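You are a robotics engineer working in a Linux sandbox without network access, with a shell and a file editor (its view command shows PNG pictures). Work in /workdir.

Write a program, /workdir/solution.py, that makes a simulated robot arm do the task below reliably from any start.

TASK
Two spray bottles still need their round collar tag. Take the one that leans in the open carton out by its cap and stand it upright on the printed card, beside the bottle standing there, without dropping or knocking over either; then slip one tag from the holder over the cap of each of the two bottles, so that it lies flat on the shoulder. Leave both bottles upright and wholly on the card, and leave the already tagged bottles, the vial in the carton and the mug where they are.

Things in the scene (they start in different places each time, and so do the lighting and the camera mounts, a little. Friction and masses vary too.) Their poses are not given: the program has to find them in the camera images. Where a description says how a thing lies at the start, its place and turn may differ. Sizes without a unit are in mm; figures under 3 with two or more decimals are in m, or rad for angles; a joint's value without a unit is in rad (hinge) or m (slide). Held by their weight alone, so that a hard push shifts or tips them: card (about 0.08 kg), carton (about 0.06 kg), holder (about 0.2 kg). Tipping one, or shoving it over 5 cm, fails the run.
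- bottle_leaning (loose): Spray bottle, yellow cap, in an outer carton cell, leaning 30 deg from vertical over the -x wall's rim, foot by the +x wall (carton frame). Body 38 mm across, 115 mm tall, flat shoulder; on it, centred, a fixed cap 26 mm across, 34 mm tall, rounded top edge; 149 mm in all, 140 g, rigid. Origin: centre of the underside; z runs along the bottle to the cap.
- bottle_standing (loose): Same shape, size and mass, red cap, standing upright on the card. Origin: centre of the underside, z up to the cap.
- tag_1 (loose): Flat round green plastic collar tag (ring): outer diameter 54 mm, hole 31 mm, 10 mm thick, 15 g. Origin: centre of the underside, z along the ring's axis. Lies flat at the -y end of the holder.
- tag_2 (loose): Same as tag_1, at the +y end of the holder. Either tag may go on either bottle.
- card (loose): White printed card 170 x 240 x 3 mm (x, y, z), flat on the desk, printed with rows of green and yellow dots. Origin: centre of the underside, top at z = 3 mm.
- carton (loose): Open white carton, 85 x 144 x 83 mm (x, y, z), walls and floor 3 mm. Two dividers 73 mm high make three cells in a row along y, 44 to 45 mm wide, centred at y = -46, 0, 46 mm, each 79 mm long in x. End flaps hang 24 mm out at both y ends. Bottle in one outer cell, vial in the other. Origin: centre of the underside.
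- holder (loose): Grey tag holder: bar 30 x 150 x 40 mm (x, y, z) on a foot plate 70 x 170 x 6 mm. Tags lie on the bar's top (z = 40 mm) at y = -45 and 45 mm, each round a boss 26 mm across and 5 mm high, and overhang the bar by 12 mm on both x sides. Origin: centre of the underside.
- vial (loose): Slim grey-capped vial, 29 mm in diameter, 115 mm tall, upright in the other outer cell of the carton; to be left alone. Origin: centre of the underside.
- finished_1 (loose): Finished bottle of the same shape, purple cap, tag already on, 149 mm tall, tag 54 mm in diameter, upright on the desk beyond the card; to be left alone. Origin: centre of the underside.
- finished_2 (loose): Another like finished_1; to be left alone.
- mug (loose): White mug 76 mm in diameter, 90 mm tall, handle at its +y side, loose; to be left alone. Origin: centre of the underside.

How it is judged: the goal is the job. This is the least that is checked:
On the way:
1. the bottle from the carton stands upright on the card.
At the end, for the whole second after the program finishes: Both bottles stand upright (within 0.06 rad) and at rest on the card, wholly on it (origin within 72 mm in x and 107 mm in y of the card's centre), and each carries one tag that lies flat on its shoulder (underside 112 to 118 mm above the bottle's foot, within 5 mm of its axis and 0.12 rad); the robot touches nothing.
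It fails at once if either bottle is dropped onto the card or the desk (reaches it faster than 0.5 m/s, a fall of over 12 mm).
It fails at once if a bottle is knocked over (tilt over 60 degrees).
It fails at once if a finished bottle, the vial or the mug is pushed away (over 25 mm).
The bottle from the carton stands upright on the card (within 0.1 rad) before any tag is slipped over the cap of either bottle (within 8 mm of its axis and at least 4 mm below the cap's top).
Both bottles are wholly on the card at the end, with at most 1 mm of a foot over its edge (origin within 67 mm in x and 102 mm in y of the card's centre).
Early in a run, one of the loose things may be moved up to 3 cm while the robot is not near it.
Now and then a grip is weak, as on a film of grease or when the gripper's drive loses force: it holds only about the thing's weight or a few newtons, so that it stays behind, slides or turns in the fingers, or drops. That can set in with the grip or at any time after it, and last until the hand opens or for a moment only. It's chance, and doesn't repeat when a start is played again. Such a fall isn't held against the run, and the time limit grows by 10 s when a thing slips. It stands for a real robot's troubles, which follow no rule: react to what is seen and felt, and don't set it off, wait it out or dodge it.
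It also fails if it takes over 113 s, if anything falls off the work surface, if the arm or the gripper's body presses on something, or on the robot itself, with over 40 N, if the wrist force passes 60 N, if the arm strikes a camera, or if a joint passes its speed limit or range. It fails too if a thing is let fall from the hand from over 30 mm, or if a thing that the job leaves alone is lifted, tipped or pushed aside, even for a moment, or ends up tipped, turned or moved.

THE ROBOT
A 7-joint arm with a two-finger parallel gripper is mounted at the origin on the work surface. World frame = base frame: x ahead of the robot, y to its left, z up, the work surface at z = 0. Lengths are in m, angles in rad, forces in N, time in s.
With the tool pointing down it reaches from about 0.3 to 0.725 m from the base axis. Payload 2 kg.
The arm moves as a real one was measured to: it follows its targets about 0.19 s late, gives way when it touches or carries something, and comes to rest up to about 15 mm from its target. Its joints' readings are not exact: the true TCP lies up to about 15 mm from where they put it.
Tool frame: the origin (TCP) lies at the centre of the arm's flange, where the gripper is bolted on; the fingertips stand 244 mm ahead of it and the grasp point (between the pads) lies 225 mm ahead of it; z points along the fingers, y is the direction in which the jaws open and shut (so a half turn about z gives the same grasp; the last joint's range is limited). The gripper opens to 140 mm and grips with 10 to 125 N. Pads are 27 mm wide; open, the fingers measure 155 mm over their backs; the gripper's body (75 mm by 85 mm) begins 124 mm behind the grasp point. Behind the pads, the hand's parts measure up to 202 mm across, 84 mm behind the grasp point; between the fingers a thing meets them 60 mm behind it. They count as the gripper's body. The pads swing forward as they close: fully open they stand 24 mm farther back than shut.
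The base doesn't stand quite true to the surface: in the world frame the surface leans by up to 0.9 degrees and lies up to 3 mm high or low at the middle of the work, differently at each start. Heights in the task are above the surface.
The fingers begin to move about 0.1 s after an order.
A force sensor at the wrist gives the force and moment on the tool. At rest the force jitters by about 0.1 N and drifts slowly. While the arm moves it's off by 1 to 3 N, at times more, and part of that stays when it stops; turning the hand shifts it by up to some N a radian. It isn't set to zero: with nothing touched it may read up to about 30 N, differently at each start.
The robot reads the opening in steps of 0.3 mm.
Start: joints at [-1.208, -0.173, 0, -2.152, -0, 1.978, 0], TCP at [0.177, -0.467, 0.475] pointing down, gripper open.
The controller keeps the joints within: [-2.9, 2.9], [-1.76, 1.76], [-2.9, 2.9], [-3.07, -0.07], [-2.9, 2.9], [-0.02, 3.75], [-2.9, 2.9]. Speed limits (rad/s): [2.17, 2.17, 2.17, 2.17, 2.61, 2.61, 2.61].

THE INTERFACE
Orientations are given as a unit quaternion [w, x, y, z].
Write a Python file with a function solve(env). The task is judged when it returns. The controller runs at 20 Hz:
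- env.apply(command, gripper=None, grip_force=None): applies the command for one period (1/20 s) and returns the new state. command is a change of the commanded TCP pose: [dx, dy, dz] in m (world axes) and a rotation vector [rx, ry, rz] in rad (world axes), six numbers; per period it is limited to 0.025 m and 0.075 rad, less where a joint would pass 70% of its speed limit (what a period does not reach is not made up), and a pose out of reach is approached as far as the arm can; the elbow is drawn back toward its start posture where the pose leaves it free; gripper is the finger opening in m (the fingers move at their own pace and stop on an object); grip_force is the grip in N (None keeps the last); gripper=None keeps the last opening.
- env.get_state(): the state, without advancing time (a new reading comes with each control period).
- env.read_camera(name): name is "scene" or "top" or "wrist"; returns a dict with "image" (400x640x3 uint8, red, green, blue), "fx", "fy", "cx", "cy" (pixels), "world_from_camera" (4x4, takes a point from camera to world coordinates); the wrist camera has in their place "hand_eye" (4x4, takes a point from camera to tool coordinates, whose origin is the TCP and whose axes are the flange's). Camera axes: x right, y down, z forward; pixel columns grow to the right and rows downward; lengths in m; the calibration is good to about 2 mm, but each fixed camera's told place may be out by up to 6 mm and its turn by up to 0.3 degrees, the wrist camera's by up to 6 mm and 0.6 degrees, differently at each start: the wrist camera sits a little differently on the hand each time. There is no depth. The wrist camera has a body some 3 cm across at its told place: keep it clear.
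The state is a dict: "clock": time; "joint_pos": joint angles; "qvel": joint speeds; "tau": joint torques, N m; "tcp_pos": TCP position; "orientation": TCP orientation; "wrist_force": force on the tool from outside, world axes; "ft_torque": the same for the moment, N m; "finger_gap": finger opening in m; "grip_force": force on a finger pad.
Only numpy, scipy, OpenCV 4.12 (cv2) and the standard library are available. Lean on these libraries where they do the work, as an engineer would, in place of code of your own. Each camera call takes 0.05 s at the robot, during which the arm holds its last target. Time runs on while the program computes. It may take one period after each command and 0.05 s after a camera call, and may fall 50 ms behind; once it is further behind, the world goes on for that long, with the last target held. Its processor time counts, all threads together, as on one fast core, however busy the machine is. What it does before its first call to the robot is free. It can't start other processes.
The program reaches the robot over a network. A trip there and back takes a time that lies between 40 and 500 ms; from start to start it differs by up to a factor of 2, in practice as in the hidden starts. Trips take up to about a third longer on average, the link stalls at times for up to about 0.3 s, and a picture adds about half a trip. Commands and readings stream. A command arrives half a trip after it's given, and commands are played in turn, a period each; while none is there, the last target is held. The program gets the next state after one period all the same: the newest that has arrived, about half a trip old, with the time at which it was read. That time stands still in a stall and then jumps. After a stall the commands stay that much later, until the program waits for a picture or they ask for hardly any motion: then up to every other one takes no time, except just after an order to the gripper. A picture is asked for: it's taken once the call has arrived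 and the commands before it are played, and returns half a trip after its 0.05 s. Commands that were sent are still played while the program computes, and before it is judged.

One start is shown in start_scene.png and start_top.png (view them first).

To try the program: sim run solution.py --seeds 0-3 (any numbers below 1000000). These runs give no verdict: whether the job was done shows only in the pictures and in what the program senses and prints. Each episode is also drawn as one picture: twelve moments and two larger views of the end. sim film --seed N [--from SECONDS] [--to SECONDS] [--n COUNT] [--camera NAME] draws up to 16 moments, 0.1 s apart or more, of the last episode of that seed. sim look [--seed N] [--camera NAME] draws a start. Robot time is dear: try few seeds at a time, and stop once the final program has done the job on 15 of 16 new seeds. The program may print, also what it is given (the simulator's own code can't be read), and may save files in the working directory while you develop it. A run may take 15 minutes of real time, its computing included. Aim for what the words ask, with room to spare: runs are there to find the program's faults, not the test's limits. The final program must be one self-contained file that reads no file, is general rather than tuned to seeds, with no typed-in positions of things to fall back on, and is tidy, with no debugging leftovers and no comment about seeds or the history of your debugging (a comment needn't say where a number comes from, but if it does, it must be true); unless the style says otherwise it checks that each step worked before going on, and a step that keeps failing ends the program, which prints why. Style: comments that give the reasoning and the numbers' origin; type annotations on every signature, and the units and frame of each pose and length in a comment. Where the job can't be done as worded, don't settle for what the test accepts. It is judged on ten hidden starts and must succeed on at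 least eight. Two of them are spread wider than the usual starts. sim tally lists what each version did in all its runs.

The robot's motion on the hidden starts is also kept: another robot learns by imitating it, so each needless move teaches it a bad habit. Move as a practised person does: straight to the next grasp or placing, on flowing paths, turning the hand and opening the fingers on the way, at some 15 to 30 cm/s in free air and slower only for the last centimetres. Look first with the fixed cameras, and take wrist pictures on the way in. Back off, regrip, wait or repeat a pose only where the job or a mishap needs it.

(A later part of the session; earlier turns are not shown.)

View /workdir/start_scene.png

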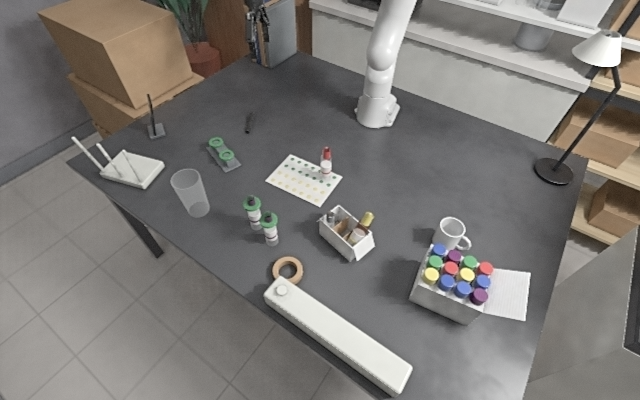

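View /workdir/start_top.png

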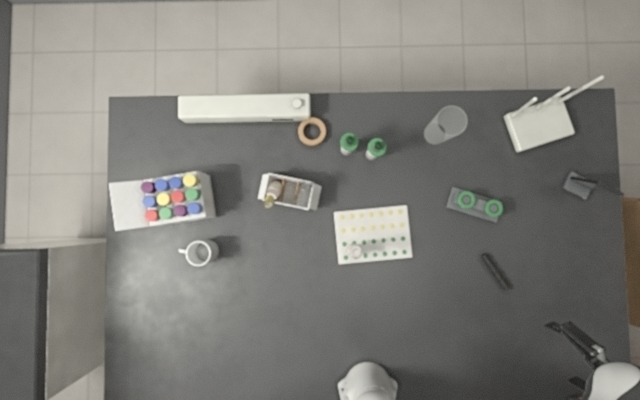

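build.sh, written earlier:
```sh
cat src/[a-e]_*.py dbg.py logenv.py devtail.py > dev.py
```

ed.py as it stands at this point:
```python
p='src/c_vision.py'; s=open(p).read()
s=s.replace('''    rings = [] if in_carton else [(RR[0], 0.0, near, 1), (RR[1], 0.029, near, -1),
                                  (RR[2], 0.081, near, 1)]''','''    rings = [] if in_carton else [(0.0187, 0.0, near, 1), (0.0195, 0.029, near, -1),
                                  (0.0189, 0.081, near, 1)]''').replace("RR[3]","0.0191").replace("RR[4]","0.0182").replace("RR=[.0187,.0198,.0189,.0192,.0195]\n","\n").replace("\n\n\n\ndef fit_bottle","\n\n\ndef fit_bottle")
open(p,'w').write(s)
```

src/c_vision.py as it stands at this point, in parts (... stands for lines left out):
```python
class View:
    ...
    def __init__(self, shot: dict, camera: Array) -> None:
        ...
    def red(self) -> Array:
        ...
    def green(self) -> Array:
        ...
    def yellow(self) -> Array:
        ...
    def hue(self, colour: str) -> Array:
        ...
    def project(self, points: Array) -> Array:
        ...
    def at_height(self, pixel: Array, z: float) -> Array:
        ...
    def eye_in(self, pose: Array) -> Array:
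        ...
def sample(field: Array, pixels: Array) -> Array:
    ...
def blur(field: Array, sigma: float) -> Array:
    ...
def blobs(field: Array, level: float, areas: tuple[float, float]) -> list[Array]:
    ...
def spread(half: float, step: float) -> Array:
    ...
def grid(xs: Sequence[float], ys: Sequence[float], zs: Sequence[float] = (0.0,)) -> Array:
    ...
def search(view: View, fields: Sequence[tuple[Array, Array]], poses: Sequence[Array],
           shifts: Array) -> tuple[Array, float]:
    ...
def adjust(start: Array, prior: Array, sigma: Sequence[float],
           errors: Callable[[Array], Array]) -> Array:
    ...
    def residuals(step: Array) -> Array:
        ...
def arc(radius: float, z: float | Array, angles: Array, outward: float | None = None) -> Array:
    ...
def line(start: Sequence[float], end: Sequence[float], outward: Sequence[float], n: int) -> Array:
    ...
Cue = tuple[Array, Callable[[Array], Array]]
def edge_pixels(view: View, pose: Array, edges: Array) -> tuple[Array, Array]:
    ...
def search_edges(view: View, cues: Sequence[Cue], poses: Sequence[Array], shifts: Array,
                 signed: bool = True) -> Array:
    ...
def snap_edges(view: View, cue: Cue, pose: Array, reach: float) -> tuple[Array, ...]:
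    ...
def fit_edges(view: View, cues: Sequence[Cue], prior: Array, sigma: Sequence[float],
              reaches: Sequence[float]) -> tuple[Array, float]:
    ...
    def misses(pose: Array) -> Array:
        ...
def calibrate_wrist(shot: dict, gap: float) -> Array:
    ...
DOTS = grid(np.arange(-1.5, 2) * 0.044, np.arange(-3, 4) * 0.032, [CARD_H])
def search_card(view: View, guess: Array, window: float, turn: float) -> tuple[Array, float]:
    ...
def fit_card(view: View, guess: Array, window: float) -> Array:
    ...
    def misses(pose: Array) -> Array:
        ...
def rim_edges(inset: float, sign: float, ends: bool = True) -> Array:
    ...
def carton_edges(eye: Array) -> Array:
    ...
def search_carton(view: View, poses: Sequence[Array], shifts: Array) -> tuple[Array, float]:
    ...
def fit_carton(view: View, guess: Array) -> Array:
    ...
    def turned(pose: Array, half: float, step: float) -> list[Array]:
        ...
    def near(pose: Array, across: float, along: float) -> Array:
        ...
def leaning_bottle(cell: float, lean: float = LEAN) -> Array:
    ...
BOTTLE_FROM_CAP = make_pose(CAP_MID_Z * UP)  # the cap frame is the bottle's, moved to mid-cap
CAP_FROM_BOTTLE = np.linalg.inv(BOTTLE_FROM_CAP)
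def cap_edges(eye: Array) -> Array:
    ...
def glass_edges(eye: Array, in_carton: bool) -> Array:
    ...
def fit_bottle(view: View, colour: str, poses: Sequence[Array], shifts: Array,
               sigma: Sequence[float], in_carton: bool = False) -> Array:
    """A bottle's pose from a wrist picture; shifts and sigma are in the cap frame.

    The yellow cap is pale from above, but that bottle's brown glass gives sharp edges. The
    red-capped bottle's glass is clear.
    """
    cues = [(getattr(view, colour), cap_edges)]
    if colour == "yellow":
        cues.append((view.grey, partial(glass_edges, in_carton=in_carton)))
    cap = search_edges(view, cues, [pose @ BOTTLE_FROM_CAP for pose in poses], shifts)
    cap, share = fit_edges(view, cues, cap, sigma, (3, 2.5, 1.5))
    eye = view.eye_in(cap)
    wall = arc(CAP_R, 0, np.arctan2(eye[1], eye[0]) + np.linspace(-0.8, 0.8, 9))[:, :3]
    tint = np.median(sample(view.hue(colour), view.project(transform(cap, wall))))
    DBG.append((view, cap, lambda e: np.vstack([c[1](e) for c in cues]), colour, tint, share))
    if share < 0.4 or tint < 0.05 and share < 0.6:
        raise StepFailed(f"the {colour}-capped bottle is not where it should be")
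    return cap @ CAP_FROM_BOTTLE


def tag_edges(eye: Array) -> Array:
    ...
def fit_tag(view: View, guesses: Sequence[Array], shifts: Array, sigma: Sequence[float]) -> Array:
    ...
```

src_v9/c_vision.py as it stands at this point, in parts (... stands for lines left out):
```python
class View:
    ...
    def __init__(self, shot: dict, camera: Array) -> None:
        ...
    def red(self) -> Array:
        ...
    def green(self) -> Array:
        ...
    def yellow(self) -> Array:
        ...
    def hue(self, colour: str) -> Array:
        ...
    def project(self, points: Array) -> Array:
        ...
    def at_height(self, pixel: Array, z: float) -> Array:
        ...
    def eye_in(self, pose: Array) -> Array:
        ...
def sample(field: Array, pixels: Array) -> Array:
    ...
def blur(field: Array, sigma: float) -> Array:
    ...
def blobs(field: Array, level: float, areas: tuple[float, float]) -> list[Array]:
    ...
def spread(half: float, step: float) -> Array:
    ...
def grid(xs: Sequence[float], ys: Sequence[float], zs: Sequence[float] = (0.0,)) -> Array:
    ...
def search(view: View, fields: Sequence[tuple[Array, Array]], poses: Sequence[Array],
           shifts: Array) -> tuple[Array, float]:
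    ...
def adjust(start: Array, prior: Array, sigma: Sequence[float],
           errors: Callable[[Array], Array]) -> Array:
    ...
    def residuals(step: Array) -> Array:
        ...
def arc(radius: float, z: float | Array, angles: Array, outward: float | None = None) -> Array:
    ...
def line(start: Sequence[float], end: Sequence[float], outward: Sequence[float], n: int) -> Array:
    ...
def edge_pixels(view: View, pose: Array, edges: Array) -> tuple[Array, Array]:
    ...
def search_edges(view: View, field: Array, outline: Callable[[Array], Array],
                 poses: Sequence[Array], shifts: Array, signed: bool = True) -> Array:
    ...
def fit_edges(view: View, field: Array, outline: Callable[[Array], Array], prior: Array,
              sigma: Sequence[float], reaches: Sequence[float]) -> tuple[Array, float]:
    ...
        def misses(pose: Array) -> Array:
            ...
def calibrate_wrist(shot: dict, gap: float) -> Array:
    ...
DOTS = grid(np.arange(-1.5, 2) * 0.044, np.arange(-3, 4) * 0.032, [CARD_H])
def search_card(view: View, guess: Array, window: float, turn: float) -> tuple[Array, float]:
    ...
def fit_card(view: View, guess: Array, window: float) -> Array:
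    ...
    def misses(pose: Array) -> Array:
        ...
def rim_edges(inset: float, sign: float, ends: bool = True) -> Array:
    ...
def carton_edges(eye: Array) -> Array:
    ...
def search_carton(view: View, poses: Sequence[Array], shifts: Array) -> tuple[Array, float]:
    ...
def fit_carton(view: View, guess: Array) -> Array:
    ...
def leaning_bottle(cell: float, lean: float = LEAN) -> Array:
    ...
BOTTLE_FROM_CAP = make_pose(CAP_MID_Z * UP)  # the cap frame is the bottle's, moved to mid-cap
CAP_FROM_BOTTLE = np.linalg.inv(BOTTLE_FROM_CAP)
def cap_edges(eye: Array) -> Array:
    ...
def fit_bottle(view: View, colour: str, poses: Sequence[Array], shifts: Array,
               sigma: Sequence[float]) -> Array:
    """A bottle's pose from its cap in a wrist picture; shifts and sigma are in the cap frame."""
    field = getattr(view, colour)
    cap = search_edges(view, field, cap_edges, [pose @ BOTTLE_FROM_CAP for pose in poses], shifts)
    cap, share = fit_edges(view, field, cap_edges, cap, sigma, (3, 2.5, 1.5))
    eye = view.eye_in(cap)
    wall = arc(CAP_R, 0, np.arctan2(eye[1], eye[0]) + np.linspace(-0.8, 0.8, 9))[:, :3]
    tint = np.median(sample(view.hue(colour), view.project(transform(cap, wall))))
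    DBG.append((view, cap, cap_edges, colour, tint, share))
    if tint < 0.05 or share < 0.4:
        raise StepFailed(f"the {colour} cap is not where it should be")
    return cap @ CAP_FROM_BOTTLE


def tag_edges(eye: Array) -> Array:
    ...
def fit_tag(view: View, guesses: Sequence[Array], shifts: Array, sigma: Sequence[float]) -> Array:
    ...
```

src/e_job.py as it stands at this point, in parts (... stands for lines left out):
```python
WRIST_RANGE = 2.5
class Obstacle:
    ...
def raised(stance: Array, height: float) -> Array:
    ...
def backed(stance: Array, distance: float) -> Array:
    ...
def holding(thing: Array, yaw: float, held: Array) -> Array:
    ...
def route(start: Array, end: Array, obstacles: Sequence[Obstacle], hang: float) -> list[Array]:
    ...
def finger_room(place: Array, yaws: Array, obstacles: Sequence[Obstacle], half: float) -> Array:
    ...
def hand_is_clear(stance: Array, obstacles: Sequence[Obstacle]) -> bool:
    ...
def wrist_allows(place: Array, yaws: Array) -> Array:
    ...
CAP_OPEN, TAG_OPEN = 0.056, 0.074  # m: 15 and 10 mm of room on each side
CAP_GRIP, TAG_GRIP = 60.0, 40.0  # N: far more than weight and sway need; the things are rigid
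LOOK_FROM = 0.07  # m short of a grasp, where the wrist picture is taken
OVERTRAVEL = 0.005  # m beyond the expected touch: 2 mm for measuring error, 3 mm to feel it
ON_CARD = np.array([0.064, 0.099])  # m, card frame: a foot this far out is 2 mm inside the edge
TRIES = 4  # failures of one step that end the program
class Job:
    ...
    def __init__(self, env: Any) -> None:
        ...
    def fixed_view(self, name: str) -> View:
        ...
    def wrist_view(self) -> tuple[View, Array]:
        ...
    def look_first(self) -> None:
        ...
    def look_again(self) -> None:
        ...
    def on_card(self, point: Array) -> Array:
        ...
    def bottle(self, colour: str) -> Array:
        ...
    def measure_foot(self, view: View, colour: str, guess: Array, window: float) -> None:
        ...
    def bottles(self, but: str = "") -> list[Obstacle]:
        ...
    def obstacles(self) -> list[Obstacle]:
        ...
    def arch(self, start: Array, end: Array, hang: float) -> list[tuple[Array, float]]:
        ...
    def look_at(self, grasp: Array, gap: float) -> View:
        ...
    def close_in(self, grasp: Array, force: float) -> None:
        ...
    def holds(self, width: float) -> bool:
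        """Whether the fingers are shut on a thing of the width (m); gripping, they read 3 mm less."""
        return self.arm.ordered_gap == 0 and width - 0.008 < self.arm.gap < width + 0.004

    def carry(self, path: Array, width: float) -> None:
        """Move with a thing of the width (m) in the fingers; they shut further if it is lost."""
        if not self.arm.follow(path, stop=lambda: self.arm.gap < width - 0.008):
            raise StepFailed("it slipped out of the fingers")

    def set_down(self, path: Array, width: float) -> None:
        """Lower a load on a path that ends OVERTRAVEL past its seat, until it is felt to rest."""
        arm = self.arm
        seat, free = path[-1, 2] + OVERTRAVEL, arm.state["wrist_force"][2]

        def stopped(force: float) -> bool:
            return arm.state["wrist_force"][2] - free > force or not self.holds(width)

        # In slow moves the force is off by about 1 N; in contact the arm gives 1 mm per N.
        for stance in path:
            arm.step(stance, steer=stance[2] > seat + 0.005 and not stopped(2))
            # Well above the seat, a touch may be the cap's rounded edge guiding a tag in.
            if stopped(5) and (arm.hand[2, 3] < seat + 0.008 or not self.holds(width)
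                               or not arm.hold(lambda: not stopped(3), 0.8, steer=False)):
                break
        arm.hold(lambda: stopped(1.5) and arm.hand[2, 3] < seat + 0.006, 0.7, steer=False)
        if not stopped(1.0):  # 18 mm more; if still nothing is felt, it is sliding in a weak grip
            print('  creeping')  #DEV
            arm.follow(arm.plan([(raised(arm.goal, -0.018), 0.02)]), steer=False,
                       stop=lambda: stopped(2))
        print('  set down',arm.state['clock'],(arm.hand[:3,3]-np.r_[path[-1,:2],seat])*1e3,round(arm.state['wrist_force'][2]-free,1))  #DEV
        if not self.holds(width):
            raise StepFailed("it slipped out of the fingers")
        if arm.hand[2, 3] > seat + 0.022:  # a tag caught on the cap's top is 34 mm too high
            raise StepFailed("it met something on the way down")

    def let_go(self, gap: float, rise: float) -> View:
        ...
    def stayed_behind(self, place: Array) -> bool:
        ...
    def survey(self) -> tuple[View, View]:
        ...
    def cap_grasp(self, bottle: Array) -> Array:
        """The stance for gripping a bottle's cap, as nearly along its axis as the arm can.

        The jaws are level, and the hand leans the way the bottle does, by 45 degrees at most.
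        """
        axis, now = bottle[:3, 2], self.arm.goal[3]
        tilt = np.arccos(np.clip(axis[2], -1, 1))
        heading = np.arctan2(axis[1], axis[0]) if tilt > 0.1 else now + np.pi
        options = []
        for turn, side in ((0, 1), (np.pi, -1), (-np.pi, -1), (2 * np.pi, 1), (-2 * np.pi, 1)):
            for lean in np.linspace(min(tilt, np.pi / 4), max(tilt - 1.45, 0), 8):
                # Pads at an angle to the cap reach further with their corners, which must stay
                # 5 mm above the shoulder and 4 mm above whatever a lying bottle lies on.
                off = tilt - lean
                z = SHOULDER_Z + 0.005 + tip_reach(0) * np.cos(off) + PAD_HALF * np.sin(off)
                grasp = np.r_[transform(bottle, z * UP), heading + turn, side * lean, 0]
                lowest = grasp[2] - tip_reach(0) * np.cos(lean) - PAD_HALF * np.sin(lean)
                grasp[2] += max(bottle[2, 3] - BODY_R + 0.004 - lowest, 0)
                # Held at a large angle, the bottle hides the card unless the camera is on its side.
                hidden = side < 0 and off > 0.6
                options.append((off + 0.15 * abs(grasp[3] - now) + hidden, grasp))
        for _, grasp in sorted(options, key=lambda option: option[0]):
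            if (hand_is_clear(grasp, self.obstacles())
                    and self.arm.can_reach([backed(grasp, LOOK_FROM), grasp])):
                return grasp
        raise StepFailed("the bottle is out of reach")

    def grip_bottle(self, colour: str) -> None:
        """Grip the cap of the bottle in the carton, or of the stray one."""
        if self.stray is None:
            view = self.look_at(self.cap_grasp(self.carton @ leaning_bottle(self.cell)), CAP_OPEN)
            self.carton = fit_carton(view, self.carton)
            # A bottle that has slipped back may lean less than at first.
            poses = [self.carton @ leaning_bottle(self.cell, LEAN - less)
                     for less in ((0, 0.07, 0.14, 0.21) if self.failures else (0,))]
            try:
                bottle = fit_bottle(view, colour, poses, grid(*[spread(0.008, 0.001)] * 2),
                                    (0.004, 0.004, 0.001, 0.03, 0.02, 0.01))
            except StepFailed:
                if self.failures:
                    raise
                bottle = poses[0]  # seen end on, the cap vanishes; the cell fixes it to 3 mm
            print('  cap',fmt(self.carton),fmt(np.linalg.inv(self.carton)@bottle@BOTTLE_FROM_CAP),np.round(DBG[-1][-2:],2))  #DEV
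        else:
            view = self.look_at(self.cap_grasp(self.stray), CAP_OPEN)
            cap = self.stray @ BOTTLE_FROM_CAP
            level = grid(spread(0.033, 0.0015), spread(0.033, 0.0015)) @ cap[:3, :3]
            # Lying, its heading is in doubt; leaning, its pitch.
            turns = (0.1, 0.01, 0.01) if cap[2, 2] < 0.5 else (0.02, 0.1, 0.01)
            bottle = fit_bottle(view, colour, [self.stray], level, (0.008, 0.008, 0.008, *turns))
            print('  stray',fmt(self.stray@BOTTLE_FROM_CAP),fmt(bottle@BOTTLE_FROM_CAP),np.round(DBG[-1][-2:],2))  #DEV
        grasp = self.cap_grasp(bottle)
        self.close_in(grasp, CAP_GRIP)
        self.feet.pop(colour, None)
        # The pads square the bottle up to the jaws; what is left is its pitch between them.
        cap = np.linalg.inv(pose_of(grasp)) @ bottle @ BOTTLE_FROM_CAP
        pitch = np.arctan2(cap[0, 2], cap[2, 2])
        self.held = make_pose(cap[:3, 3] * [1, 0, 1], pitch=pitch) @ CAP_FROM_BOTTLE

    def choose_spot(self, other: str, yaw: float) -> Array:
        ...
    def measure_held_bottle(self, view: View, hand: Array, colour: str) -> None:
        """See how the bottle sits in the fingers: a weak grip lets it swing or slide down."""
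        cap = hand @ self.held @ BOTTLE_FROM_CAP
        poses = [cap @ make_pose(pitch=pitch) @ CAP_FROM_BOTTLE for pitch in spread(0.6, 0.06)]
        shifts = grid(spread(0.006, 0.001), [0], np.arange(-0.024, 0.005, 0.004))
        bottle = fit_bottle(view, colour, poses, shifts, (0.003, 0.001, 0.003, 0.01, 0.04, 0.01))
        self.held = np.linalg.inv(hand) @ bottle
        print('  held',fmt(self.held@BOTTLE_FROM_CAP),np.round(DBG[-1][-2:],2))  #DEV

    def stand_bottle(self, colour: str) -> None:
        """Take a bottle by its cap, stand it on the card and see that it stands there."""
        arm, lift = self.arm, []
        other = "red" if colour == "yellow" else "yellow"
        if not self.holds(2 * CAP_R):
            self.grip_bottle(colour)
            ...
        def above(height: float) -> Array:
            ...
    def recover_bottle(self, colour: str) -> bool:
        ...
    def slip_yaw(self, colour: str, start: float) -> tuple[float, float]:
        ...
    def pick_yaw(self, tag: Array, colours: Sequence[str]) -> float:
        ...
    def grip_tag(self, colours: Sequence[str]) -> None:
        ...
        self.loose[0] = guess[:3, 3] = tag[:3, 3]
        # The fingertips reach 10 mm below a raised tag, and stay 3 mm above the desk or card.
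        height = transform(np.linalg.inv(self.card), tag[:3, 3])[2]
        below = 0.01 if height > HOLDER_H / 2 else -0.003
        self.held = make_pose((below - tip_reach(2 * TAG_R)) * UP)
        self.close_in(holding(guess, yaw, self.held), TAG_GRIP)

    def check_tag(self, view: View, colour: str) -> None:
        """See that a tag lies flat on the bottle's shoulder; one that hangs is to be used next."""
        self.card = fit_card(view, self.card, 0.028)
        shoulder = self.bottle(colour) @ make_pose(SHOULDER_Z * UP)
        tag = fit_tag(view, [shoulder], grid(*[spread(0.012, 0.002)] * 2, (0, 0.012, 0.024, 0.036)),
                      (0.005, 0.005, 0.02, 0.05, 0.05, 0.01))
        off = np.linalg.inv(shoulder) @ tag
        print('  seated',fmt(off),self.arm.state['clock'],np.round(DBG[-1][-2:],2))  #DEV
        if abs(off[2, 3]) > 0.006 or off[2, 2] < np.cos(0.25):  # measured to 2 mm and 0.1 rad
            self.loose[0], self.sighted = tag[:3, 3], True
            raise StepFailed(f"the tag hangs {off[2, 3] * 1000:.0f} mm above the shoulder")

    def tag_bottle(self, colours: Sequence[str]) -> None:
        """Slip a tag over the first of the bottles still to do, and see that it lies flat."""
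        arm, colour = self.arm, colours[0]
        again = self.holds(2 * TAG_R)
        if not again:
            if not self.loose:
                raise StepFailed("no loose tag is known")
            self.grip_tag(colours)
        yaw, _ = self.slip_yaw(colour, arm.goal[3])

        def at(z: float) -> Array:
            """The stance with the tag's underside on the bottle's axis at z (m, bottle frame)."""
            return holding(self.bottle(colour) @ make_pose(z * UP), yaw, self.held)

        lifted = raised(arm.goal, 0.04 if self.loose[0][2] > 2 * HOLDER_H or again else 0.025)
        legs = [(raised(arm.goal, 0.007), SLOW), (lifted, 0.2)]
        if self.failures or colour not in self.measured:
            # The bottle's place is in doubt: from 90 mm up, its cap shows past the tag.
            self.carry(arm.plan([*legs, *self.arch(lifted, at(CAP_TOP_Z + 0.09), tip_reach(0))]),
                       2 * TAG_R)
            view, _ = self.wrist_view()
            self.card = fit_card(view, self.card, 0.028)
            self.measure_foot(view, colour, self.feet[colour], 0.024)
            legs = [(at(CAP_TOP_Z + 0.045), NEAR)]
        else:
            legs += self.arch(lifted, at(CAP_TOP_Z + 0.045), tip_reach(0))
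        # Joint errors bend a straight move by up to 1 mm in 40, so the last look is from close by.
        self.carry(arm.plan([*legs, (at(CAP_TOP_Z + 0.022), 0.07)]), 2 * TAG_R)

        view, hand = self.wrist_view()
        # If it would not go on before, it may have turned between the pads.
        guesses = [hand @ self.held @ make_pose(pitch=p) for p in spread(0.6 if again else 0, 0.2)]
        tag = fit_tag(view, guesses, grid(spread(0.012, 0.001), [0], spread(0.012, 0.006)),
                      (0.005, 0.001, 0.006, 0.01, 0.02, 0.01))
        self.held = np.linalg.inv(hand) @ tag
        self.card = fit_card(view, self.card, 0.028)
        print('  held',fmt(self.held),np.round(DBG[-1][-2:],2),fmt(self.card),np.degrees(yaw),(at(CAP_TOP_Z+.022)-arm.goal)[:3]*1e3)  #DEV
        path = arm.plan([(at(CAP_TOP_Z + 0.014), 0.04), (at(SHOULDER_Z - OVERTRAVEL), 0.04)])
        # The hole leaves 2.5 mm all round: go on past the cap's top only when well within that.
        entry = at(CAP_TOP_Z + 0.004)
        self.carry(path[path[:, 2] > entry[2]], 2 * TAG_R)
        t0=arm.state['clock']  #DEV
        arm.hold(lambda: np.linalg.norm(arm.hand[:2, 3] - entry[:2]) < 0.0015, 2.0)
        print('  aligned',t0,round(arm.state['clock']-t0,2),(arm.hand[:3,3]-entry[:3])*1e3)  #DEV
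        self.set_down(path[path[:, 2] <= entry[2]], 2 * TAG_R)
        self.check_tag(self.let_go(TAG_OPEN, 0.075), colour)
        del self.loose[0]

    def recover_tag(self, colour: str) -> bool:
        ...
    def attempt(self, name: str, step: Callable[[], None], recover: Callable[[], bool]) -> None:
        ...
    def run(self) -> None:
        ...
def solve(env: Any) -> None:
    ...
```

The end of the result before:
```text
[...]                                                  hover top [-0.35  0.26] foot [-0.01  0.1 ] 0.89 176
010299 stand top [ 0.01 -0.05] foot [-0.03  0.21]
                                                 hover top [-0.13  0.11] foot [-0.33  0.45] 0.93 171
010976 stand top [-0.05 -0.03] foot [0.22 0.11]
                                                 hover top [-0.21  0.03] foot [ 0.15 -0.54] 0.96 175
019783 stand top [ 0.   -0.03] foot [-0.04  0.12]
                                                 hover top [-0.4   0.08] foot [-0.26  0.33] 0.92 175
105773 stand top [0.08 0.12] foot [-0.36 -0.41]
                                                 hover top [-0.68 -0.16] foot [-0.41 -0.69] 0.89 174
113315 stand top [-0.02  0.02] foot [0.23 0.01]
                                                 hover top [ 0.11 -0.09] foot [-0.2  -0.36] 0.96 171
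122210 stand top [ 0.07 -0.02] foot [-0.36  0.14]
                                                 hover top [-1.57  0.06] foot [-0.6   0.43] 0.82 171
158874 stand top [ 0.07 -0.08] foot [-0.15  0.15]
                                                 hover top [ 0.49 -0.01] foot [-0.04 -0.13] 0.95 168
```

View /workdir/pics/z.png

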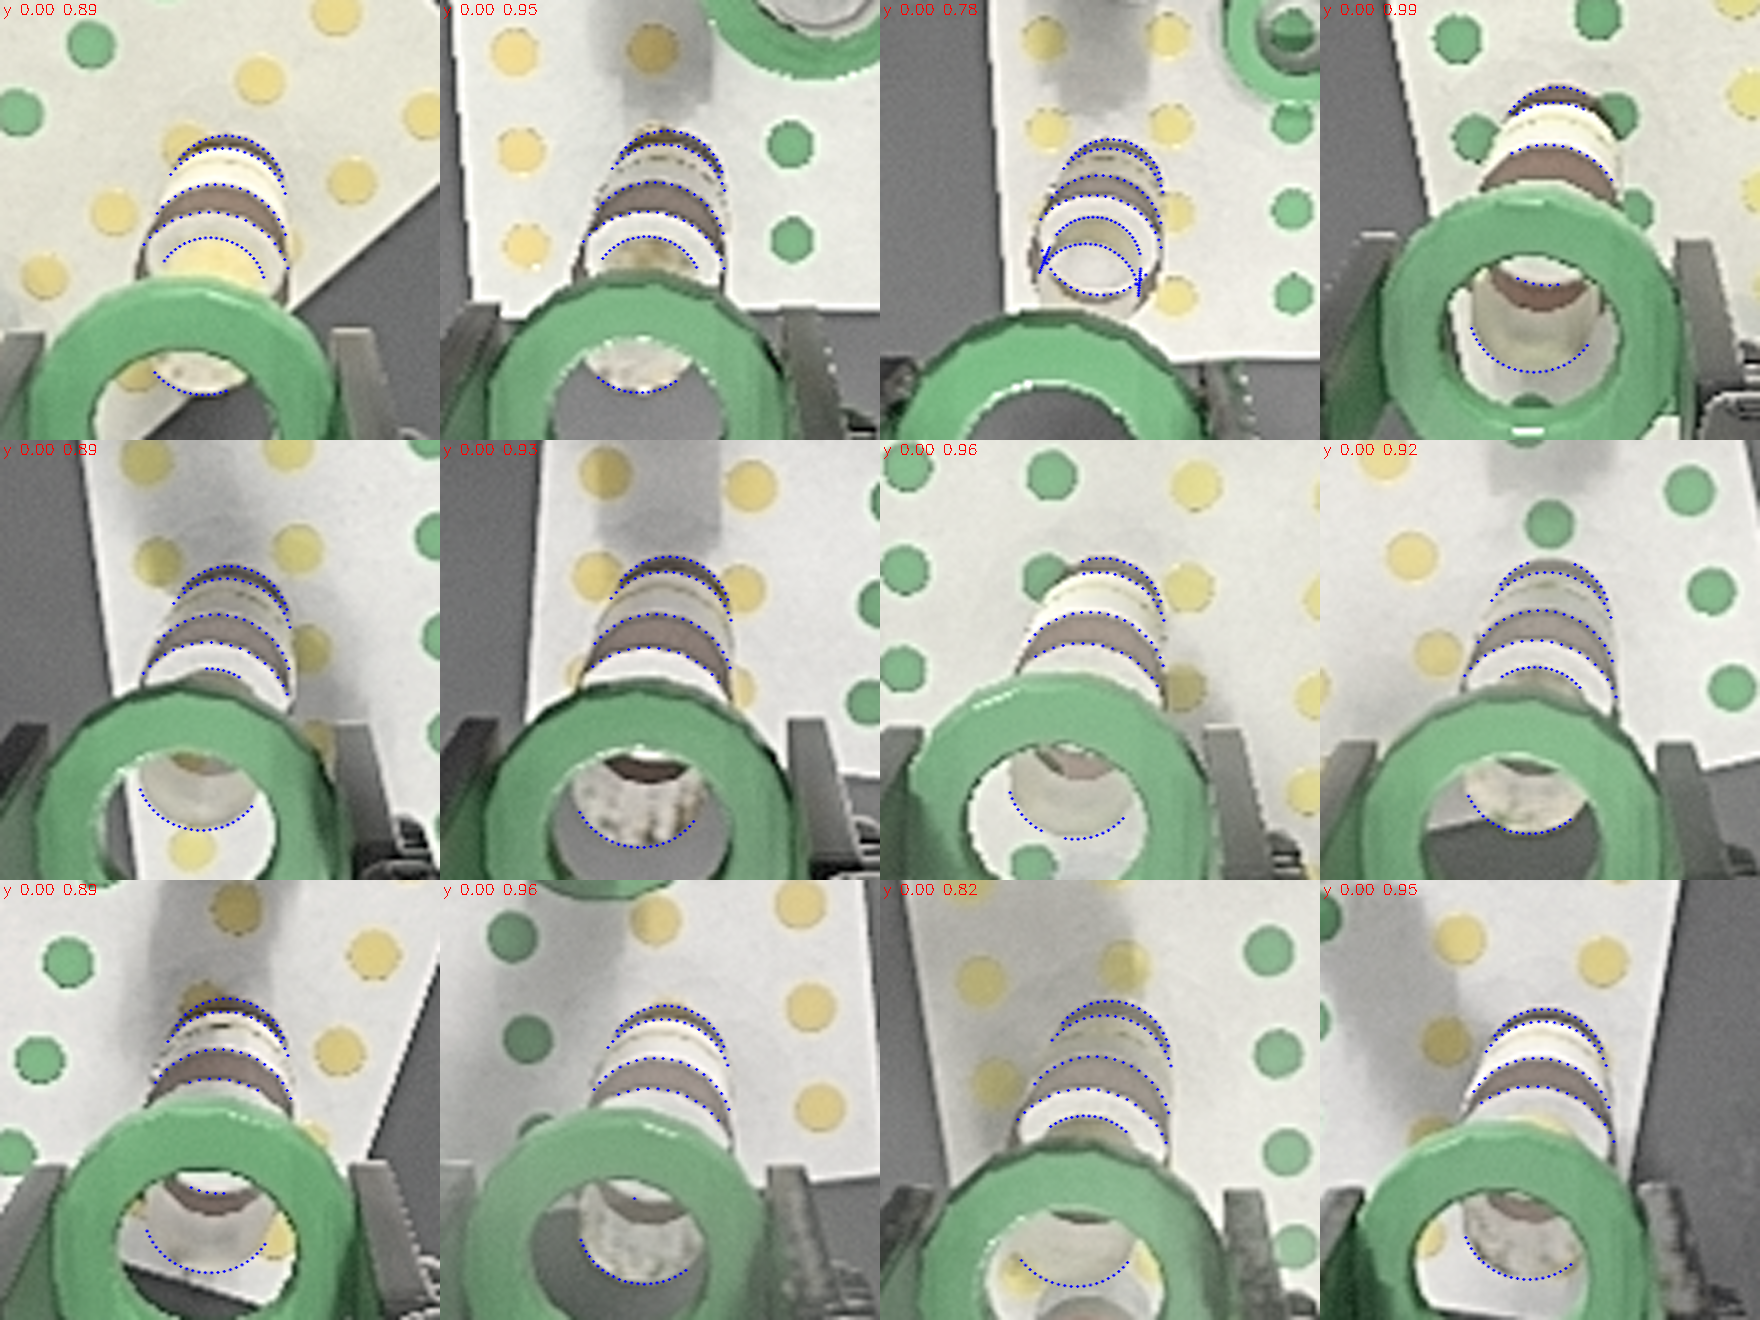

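```bash
cd /workdir; cat > ed.py <<'E'
def rep(s,a,b):
    assert s.count(a)==1,(s.count(a),a); return s.replace(a,b)
p='src/c_vision.py'; s=open(p).read()
s=rep(s,'''sigma: Sequence[float], in_carton: bool = False) -> Array:
    """A bottle's pose from a wrist picture; shifts and sigma are in the cap frame.
''','''sigma: Sequence[float], in_carton: bool = False, least: float = 0.45) -> Array:
    """A bottle's pose from a wrist picture that shows at least the share `least` of its edges.

    Shifts (m) and sigma are in the cap frame.''')
s=rep(s,'''cap frame.
    The yellow cap is pale from above, but that bottle's brown glass gives sharp edges. The
    red-capped bottle's glass is clear.''','''cap frame. The yellow cap is pale from above, but that
    bottle's brown glass gives sharp edges; the other bottle's glass is clear.''')
s=rep(s,"if share < 0.4 or tint < 0.05 and share < 0.6:","if share < least or tint < 0.04:")
open(p,'w').write(s)

p='src/e_job.py'; s=open(p).read()
s=rep(s,'''        """Whether the fingers are shut on a thing of the width (m); gripping, they read 3 mm less."""
        return self.arm.ordered_gap == 0 and width - 0.008 < self.arm.gap < width + 0.004''','''        """Whether the fingers are shut on a thing at least that wide (m); they read 3 mm less."""
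        return self.arm.ordered_gap == 0 and self.arm.gap > width - 0.008''')
s=rep(s,"stop=lambda: self.arm.gap < width - 0.008):","stop=lambda: not self.holds(width)):")
s=rep(s,'''            if stopped(5) and (arm.hand[2, 3] < seat + 0.008 or not self.holds(width)
                               or not arm.hold(lambda: not stopped(3), 0.8, steer=False)):
                break
''','''            if stopped(5) and (arm.hand[2, 3] < seat + 0.008
                               or not arm.hold(lambda: not stopped(3), 0.5, steer=False)):
                break
        # A tag caught on the cap's top is 30 mm too high, and no waiting will bring it down.
        if self.holds(width) and stopped(3) and arm.hand[2, 3] > seat + 0.022:
            raise StepFailed("it met something on the way down")
''')
s=rep(s,'''        if arm.hand[2, 3] > seat + 0.022:  # a tag caught on the cap's top is 34 mm too high
            raise StepFailed("it met something on the way down")
''','''        if arm.hand[2, 3] > seat + 0.022:
            raise StepFailed("it did not come down")
''')
s=rep(s,'''                # 5 mm above the shoulder and''','''                # 7 mm above the shoulder and''')
s=rep(s,"z = SHOULDER_Z + 0.005 + tip_reach(0)","z = SHOULDER_Z + 0.007 + tip_reach(0)")
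s=rep(s,'''                                    (0.004, 0.004, 0.001, 0.03, 0.02, 0.01))
            except StepFailed:
                if self.failures:
                    raise
                bottle = poses[0]  # seen end on, the cap vanishes; the cell fixes it to 3 mm
''','''                                    (0.004, 0.004, 0.001, 0.03, 0.02, 0.01), in_carton=True)
            except StepFailed:
                if self.failures:
                    raise
                bottle = poses[0]  # seen end on, its edges merge; the cell fixes it to 3 mm
''')
s=rep(s,"for less in ((0, 0.07, 0.14, 0.21) if","for less in (np.arange(0, 0.25, 0.04) if")
a=s.index("        cap = hand @ self.held @ BOTTLE_FROM_CAP\n"); b=s.index("        self.held = np.linalg.inv(hand) @ bottle")
s=s[:a]+'''        cap = hand @ self.held @ BOTTLE_FROM_CAP
        shifts = grid(spread(0.007, 0.001), [0], np.arange(-0.021, 0.013, 0.003))

        def fit(swing: float, least: float) -> Array:
            poses = [cap @ make_pose(pitch=pitch) @ CAP_FROM_BOTTLE for pitch in spread(swing, 0.02)]
            return fit_bottle(view, colour, poses, shifts, (0.003, 0.001, 0.003, 0.01, 0.04, 0.01),
                              least=least)

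        try:
            bottle = fit(0.06, 0.6)  # as gripped, with no more of it hidden than the pads hide
        except StepFailed:
            bottle = fit(0.6, 0.45)  # it can have swung by as much as the hand has tilted
'''+s[b:]
a=s.index("        if self.failures or colour not in self.measured:"); b=s.index("        # The hole leaves 2.5 mm all round: go on")
s=s[:a]+'''        if self.failures or colour not in self.measured:
            # The bottle's place is in doubt. Its cap shows past the tag, and shows its colour,
            # from 60 mm up and 60 mm along the jaws, on the side with more of the card.
            beside = at(CAP_TOP_Z + 0.06)
            jaws = pose_of(beside)[:3, 1]
            beside[:3] += np.copysign(0.06, jaws @ (self.card - self.bottle(colour))[:3, 3]) * jaws
            self.carry(arm.plan([*legs, *self.arch(lifted, beside, tip_reach(0))]), 2 * TAG_R)
            view, _ = self.wrist_view()
            self.card = fit_card(view, self.card, 0.028)
            try:
                self.measure_foot(view, colour, self.feet[colour], 0.024)
            except StepFailed:
                if colour not in self.measured:
                    raise
            legs = [(at(CAP_TOP_Z + 0.045), NEAR)]
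        else:
            legs += self.arch(lifted, at(CAP_TOP_Z + 0.045), tip_reach(0))
        # Joint errors bend a straight move by up to 1 mm in 40, so the last look is from close by.
        self.carry(arm.plan([*legs, (at(CAP_TOP_Z + 0.022), 0.07)]), 2 * TAG_R)

        view, hand = self.wrist_view()
        self.card = fit_card(view, self.card, 0.028)
        self.measure_held_tag(view, hand, again)
        print('  held',fmt(self.held),np.round(DBG[-1][-2:],2),fmt(self.card),np.degrees(yaw),(at(CAP_TOP_Z+.022)-arm.goal)*[1e3,1e3,1e3,57,57,57])  #DEV
        path = arm.plan([(at(CAP_TOP_Z + 0.014), 0.04), (at(SHOULDER_Z - OVERTRAVEL), 0.04)])
'''+s[b:]
s=rep(s,'''    def check_tag(''','''    def measure_held_tag(self, view: View, hand: Array, touched: bool) -> None:
        """See how the tag sits in the fingers; once `touched`, it may have turned between them."""
        # Beyond -0.3 rad it faces the camera, and its outline is that of a smaller pitch again.
        pitches = np.arange(-0.2, 0.7, 0.2) if touched else [0]
        guesses = [hand @ make_pose(self.held[:3, 3], pitch=pitch) for pitch in pitches]
        tag = fit_tag(view, guesses, grid(spread(0.012, 0.001), [0], spread(0.012, 0.006)),
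                      (0.005, 0.001, 0.006, 0.01, 0.02, 0.01))
        self.held = np.linalg.inv(hand) @ tag
        # A tilt of 0.1 rad costs the hole only 0.5 mm a side, while tilting the hand to mend it
        # sends the pads up to 4 mm off their line. So count such a tag as level as it is.
        level = pose_of(self.arm.goal)[:3, :3].T @ self.card[:3, 2]
        if level @ self.held[:3, 2] > np.cos(0.1):
            self.held[:3, :3] = Rotation.align_vectors(level, UP)[0].as_matrix()

    def check_tag(''')
open(p,'w').write(s)
E
python ed.py; sh build.sh; cat mock.py | head -40; mkdir -p old9; mv data/r_* old9/; sim run dev.py --seeds 103,104,107 2>&1| grep -v drawn | cut -c1-190
```

```text
"""Offline stand-in for the arm (no cameras, no objects), fitted by eye to logged runs."""
from kin import *
MS=[4.97,.65,3.23,3.59,1.23,1.67,.74+1.3]; CM=np.array([(0,0,-.048),(0,-.029,0),(.0275,.039,-.0665),(-.053,.104,.027),(-.012,.041,-.038),(.06,-.014,-.01),(0,0,.135)])
def mass(q):
    T=np.eye(4); Z=[];O=[];M=np.eye(7)*.1
    for i,(a,d,al,t) in enumerate(zip(A,Dd,AL,q)):
        ca,sa,c,s=np.cos(al),np.sin(al),np.cos(t),np.sin(t)
        T=T@np.array([[c,-s,0,a],[s*ca,c*ca,-sa,-d*sa],[s*sa,c*sa,ca,d*ca],[0,0,0,1]]); Z.append(T[:3,2]);O.append(T[:3,3])
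        J=np.cross(Z,T[:3,:3]@CM[i]+T[:3,3]-np.array(O)); M[:i+1,:i+1]+=MS[i]*J@J.T+.008*np.array(Z)@np.array(Z).T
    return M
Kq=np.diag([40,30,50,25,35,25,10.]); Kx=np.diag([750,750,750,15,15,15.]); Dq=np.diag([4,6,5,5,3,2,1.]); Dx=np.diag([37,37,37,2,2,2.])
class Mock:
    MotionError=RuntimeError
    def __init__(s,F=(.8,1.1,.8,1.,.7,.7,.33),B=(0,-.6,0,0,0,-.15,0),up=3,down=3,k=.03):
        s.F=np.array(F); s.B=np.array(B); s.q=Q0.copy(); s.v=np.zeros(7); s.qc=Q0.copy(); T,_=fk(Q0); s.p=T[:3,3].copy(); s.R=Rot.from_matrix(T[:3,:3]); s.t=0;s.k=k
        s.Q=[np.zeros(6)]*up; s.down=down; s.S=[s.state()]*(down+1); s.gap=.14
    def state(s):
        T,_=fk(s.q); return dict(clock=s.t,joint_pos=s.q.copy(),qvel=s.v.copy(),tcp_pos=T[:3,3],orientation=Rot.from_matrix(T[:3,:3]).as_quat(scalar_first=True),wrist_force=np.zeros(3),finger_gap=.14,grip_force=0)
    def get_state(s): return s.S[-1-s.down]
    def apply(s,c,gripper=None,grip_force=None):
        s.Q.append(np.array(c,float)); c=s.Q.pop(0); s.p=s.p+c[:3]; s.R=Rot.from_rotvec(c[3:])*s.R
        for it in range(2):
            T,J=fk(s.qc); Ji=np.linalg.pinv(J); s.qc=s.qc+Ji@np.r_[s.p-T[:3,3],(s.R*Rot.from_matrix(T[:3,:3]).inv()).as_rotvec()]+(it==0)*s.k*(np.eye(7)-Ji@J)@(np.array([0,1,1,1,1,1,0])*(Q0-s.qc))
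        _,J=fk(s.q); K=Kq+J.T@Kx@J; D=Dq+J.T@Dx@J; M=mass(s.q); h=.005
        for i in range(10):
            fr=np.diag(s.F/np.maximum(np.abs(s.v),.002))
            for _ in range(2):
                v=np.linalg.solve(M+h*(D+fr),M@s.v+h*(K@(s.qc-s.q)-s.B)); fr=np.diag(s.F/np.maximum(np.abs(v),.002))
            s.v=v; s.q=s.q+h*v
        s.t+=.05; s.S.append(s.state()); return s.get_state()
    def read_camera(s,n):
        for i in range(6): s.apply(np.zeros(6))
def pad(s): return s['tcp_pos']+R_of(s).apply([0,0,.225])
def replay_mock(L,**kw):
    m=Mock(**kw); o=[]; T,_=fk(Q0); p=T[:3,3]; R=Rot.from_matrix(T[:3,:3])
    for l in L:
        if l[0]=='c': m.read_camera(0)
        elif l[0]=='a':
            s=m.apply(l[1]); p=p+l[1][:3]; R=Rot.from_rotvec(l[1][3:])*R; g=p+R.apply([0,0,.225]); o.append(np.r_[pad(s)-g,pad(l[3])-g,np.linalg.norm(l[3]['qvel'][[1,3,5,6]])])
    return np.array(o)*1000
seed 103: stopped at 5.80 s: the program stopped with an error, or used up its computing time (5.8 s, 0.24 s of it while the program computed)
  peaks (forces smoothed over 0.04 s; joint_speed as a share of its limit): {'wrist_N': 1.38, 'joint_speed': 0.31}
  printed:
    Traceback (most recent call last):
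      File "/workdir/dev.py", line 1499, in solve
        try: _solve(env)
             ~~~~~~^^^^^
      File "/workdir/dev.py", line 1454, in solve
        Job(env).run()
        ~~~~~~~~~~~~^^
      File "/workdir/dev.py", line 1436, in run
        self.attempt("Standing the bottle", partial(self.stand_bottle, "yellow"),
        ~~~~~~~~~~~~^^^^^^^^^^^^^^^^^^^^^^^^^^^^^^^^^^^^^^^^^^^^^^^^^^^^^^^^^^^^^
      File "/workdir/dev.py", line 1425, in attempt
        step()
        ~~~~^^
      File "/workdir/dev.py", line 1212, in stand_bottle
        self.grip_bottle(colour)
        ~~~~~~~~~~~~~~~~^^^^^^^^
      File "/workdir/dev.py", line 1151, in grip_bottle
        bottle = fit_bottle(view, colour, poses, grid(*[spread(0.008, 0.001)] * 2),
    TypeError: _rec.<locals>.g() got an unexpected keyword argument 'in_carton'
    LOG data/r_1799221694039.pkl
seed 104: stopped at 5.73 s: the program stopped with an error, or used up its computing time (5.73 s, 0.27 s of it while the program computed)
  peaks (forces smoothed over 0.04 s; joint_speed as a share of its limit): {'wrist_N': 1.37, 'joint_speed': 0.37}
  printed:
    Traceback (most recent call last):
      File "/workdir/dev.py", line 1499, in solve
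        try: _solve(env)
             ~~~~~~^^^^^
      File "/workdir/dev.py", line 1454, in solve
        Job(env).run()
        ~~~~~~~~~~~~^^
      File "/workdir/dev.py", line 1436, in run
        self.attempt("Standing the bottle", partial(self.stand_bottle, "yellow"),
        ~~~~~~~~~~~~^^^^^^^^^^^^^^^^^^^^^^^^^^^^^^^^^^^^^^^^^^^^^^^^^^^^^^^^^^^^^
      File "/workdir/dev.py", line 1425, in attempt
        step()
        ~~~~^^
      File "/workdir/dev.py", line 1212, in stand_bottle
        self.grip_bottle(colour)
        ~~~~~~~~~~~~~~~~^^^^^^^^
      File "/workdir/dev.py", line 1151, in grip_bottle
        bottle = fit_bottle(view, colour, poses, grid(*[spread(0.008, 0.001)] * 2),
    TypeError: _rec.<locals>.g() got an unexpected keyword argument 'in_carton'
    LOG data/r_1799221693667.pkl
seed 107: stopped at 4.04 s: the program stopped with an error, or used up its computing time (4.04 s, 0.33 s of it while the program computed)
  peaks (forces smoothed over 0.04 s; joint_speed as a share of its limit): {'wrist_N': 1.16, 'joint_speed': 0.45}
  printed:
    Traceback (most recent call last):
      File "/workdir/dev.py", line 1499, in solve
        try: _solve(env)
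             ~~~~~~^^^^^
      File "/workdir/dev.py", line 1454, in solve
        Job(env).run()
        ~~~~~~~~~~~~^^
      File "/workdir/dev.py", line 1436, in run
        self.attempt("Standing the bottle", partial(self.stand_bottle, "yellow"),
        ~~~~~~~~~~~~^^^^^^^^^^^^^^^^^^^^^^^^^^^^^^^^^^^^^^^^^^^^^^^^^^^^^^^^^^^^^
      File "/workdir/dev.py", line 1425, in attempt
        step()
        ~~~~^^
      File "/workdir/dev.py", line 1212, in stand_bottle
        self.grip_bottle(colour)
        ~~~~~~~~~~~~~~~~^^^^^^^^
      File "/workdir/dev.py", line 1151, in grip_bottle
        bottle = fit_bottle(view, colour, poses, grid(*[spread(0.008, 0.001)] * 2),
    TypeError: _rec.<locals>.g() got an unexpected keyword argument 'in_carton'
    LOG data/r_1799221691608.pkl
3 run
```

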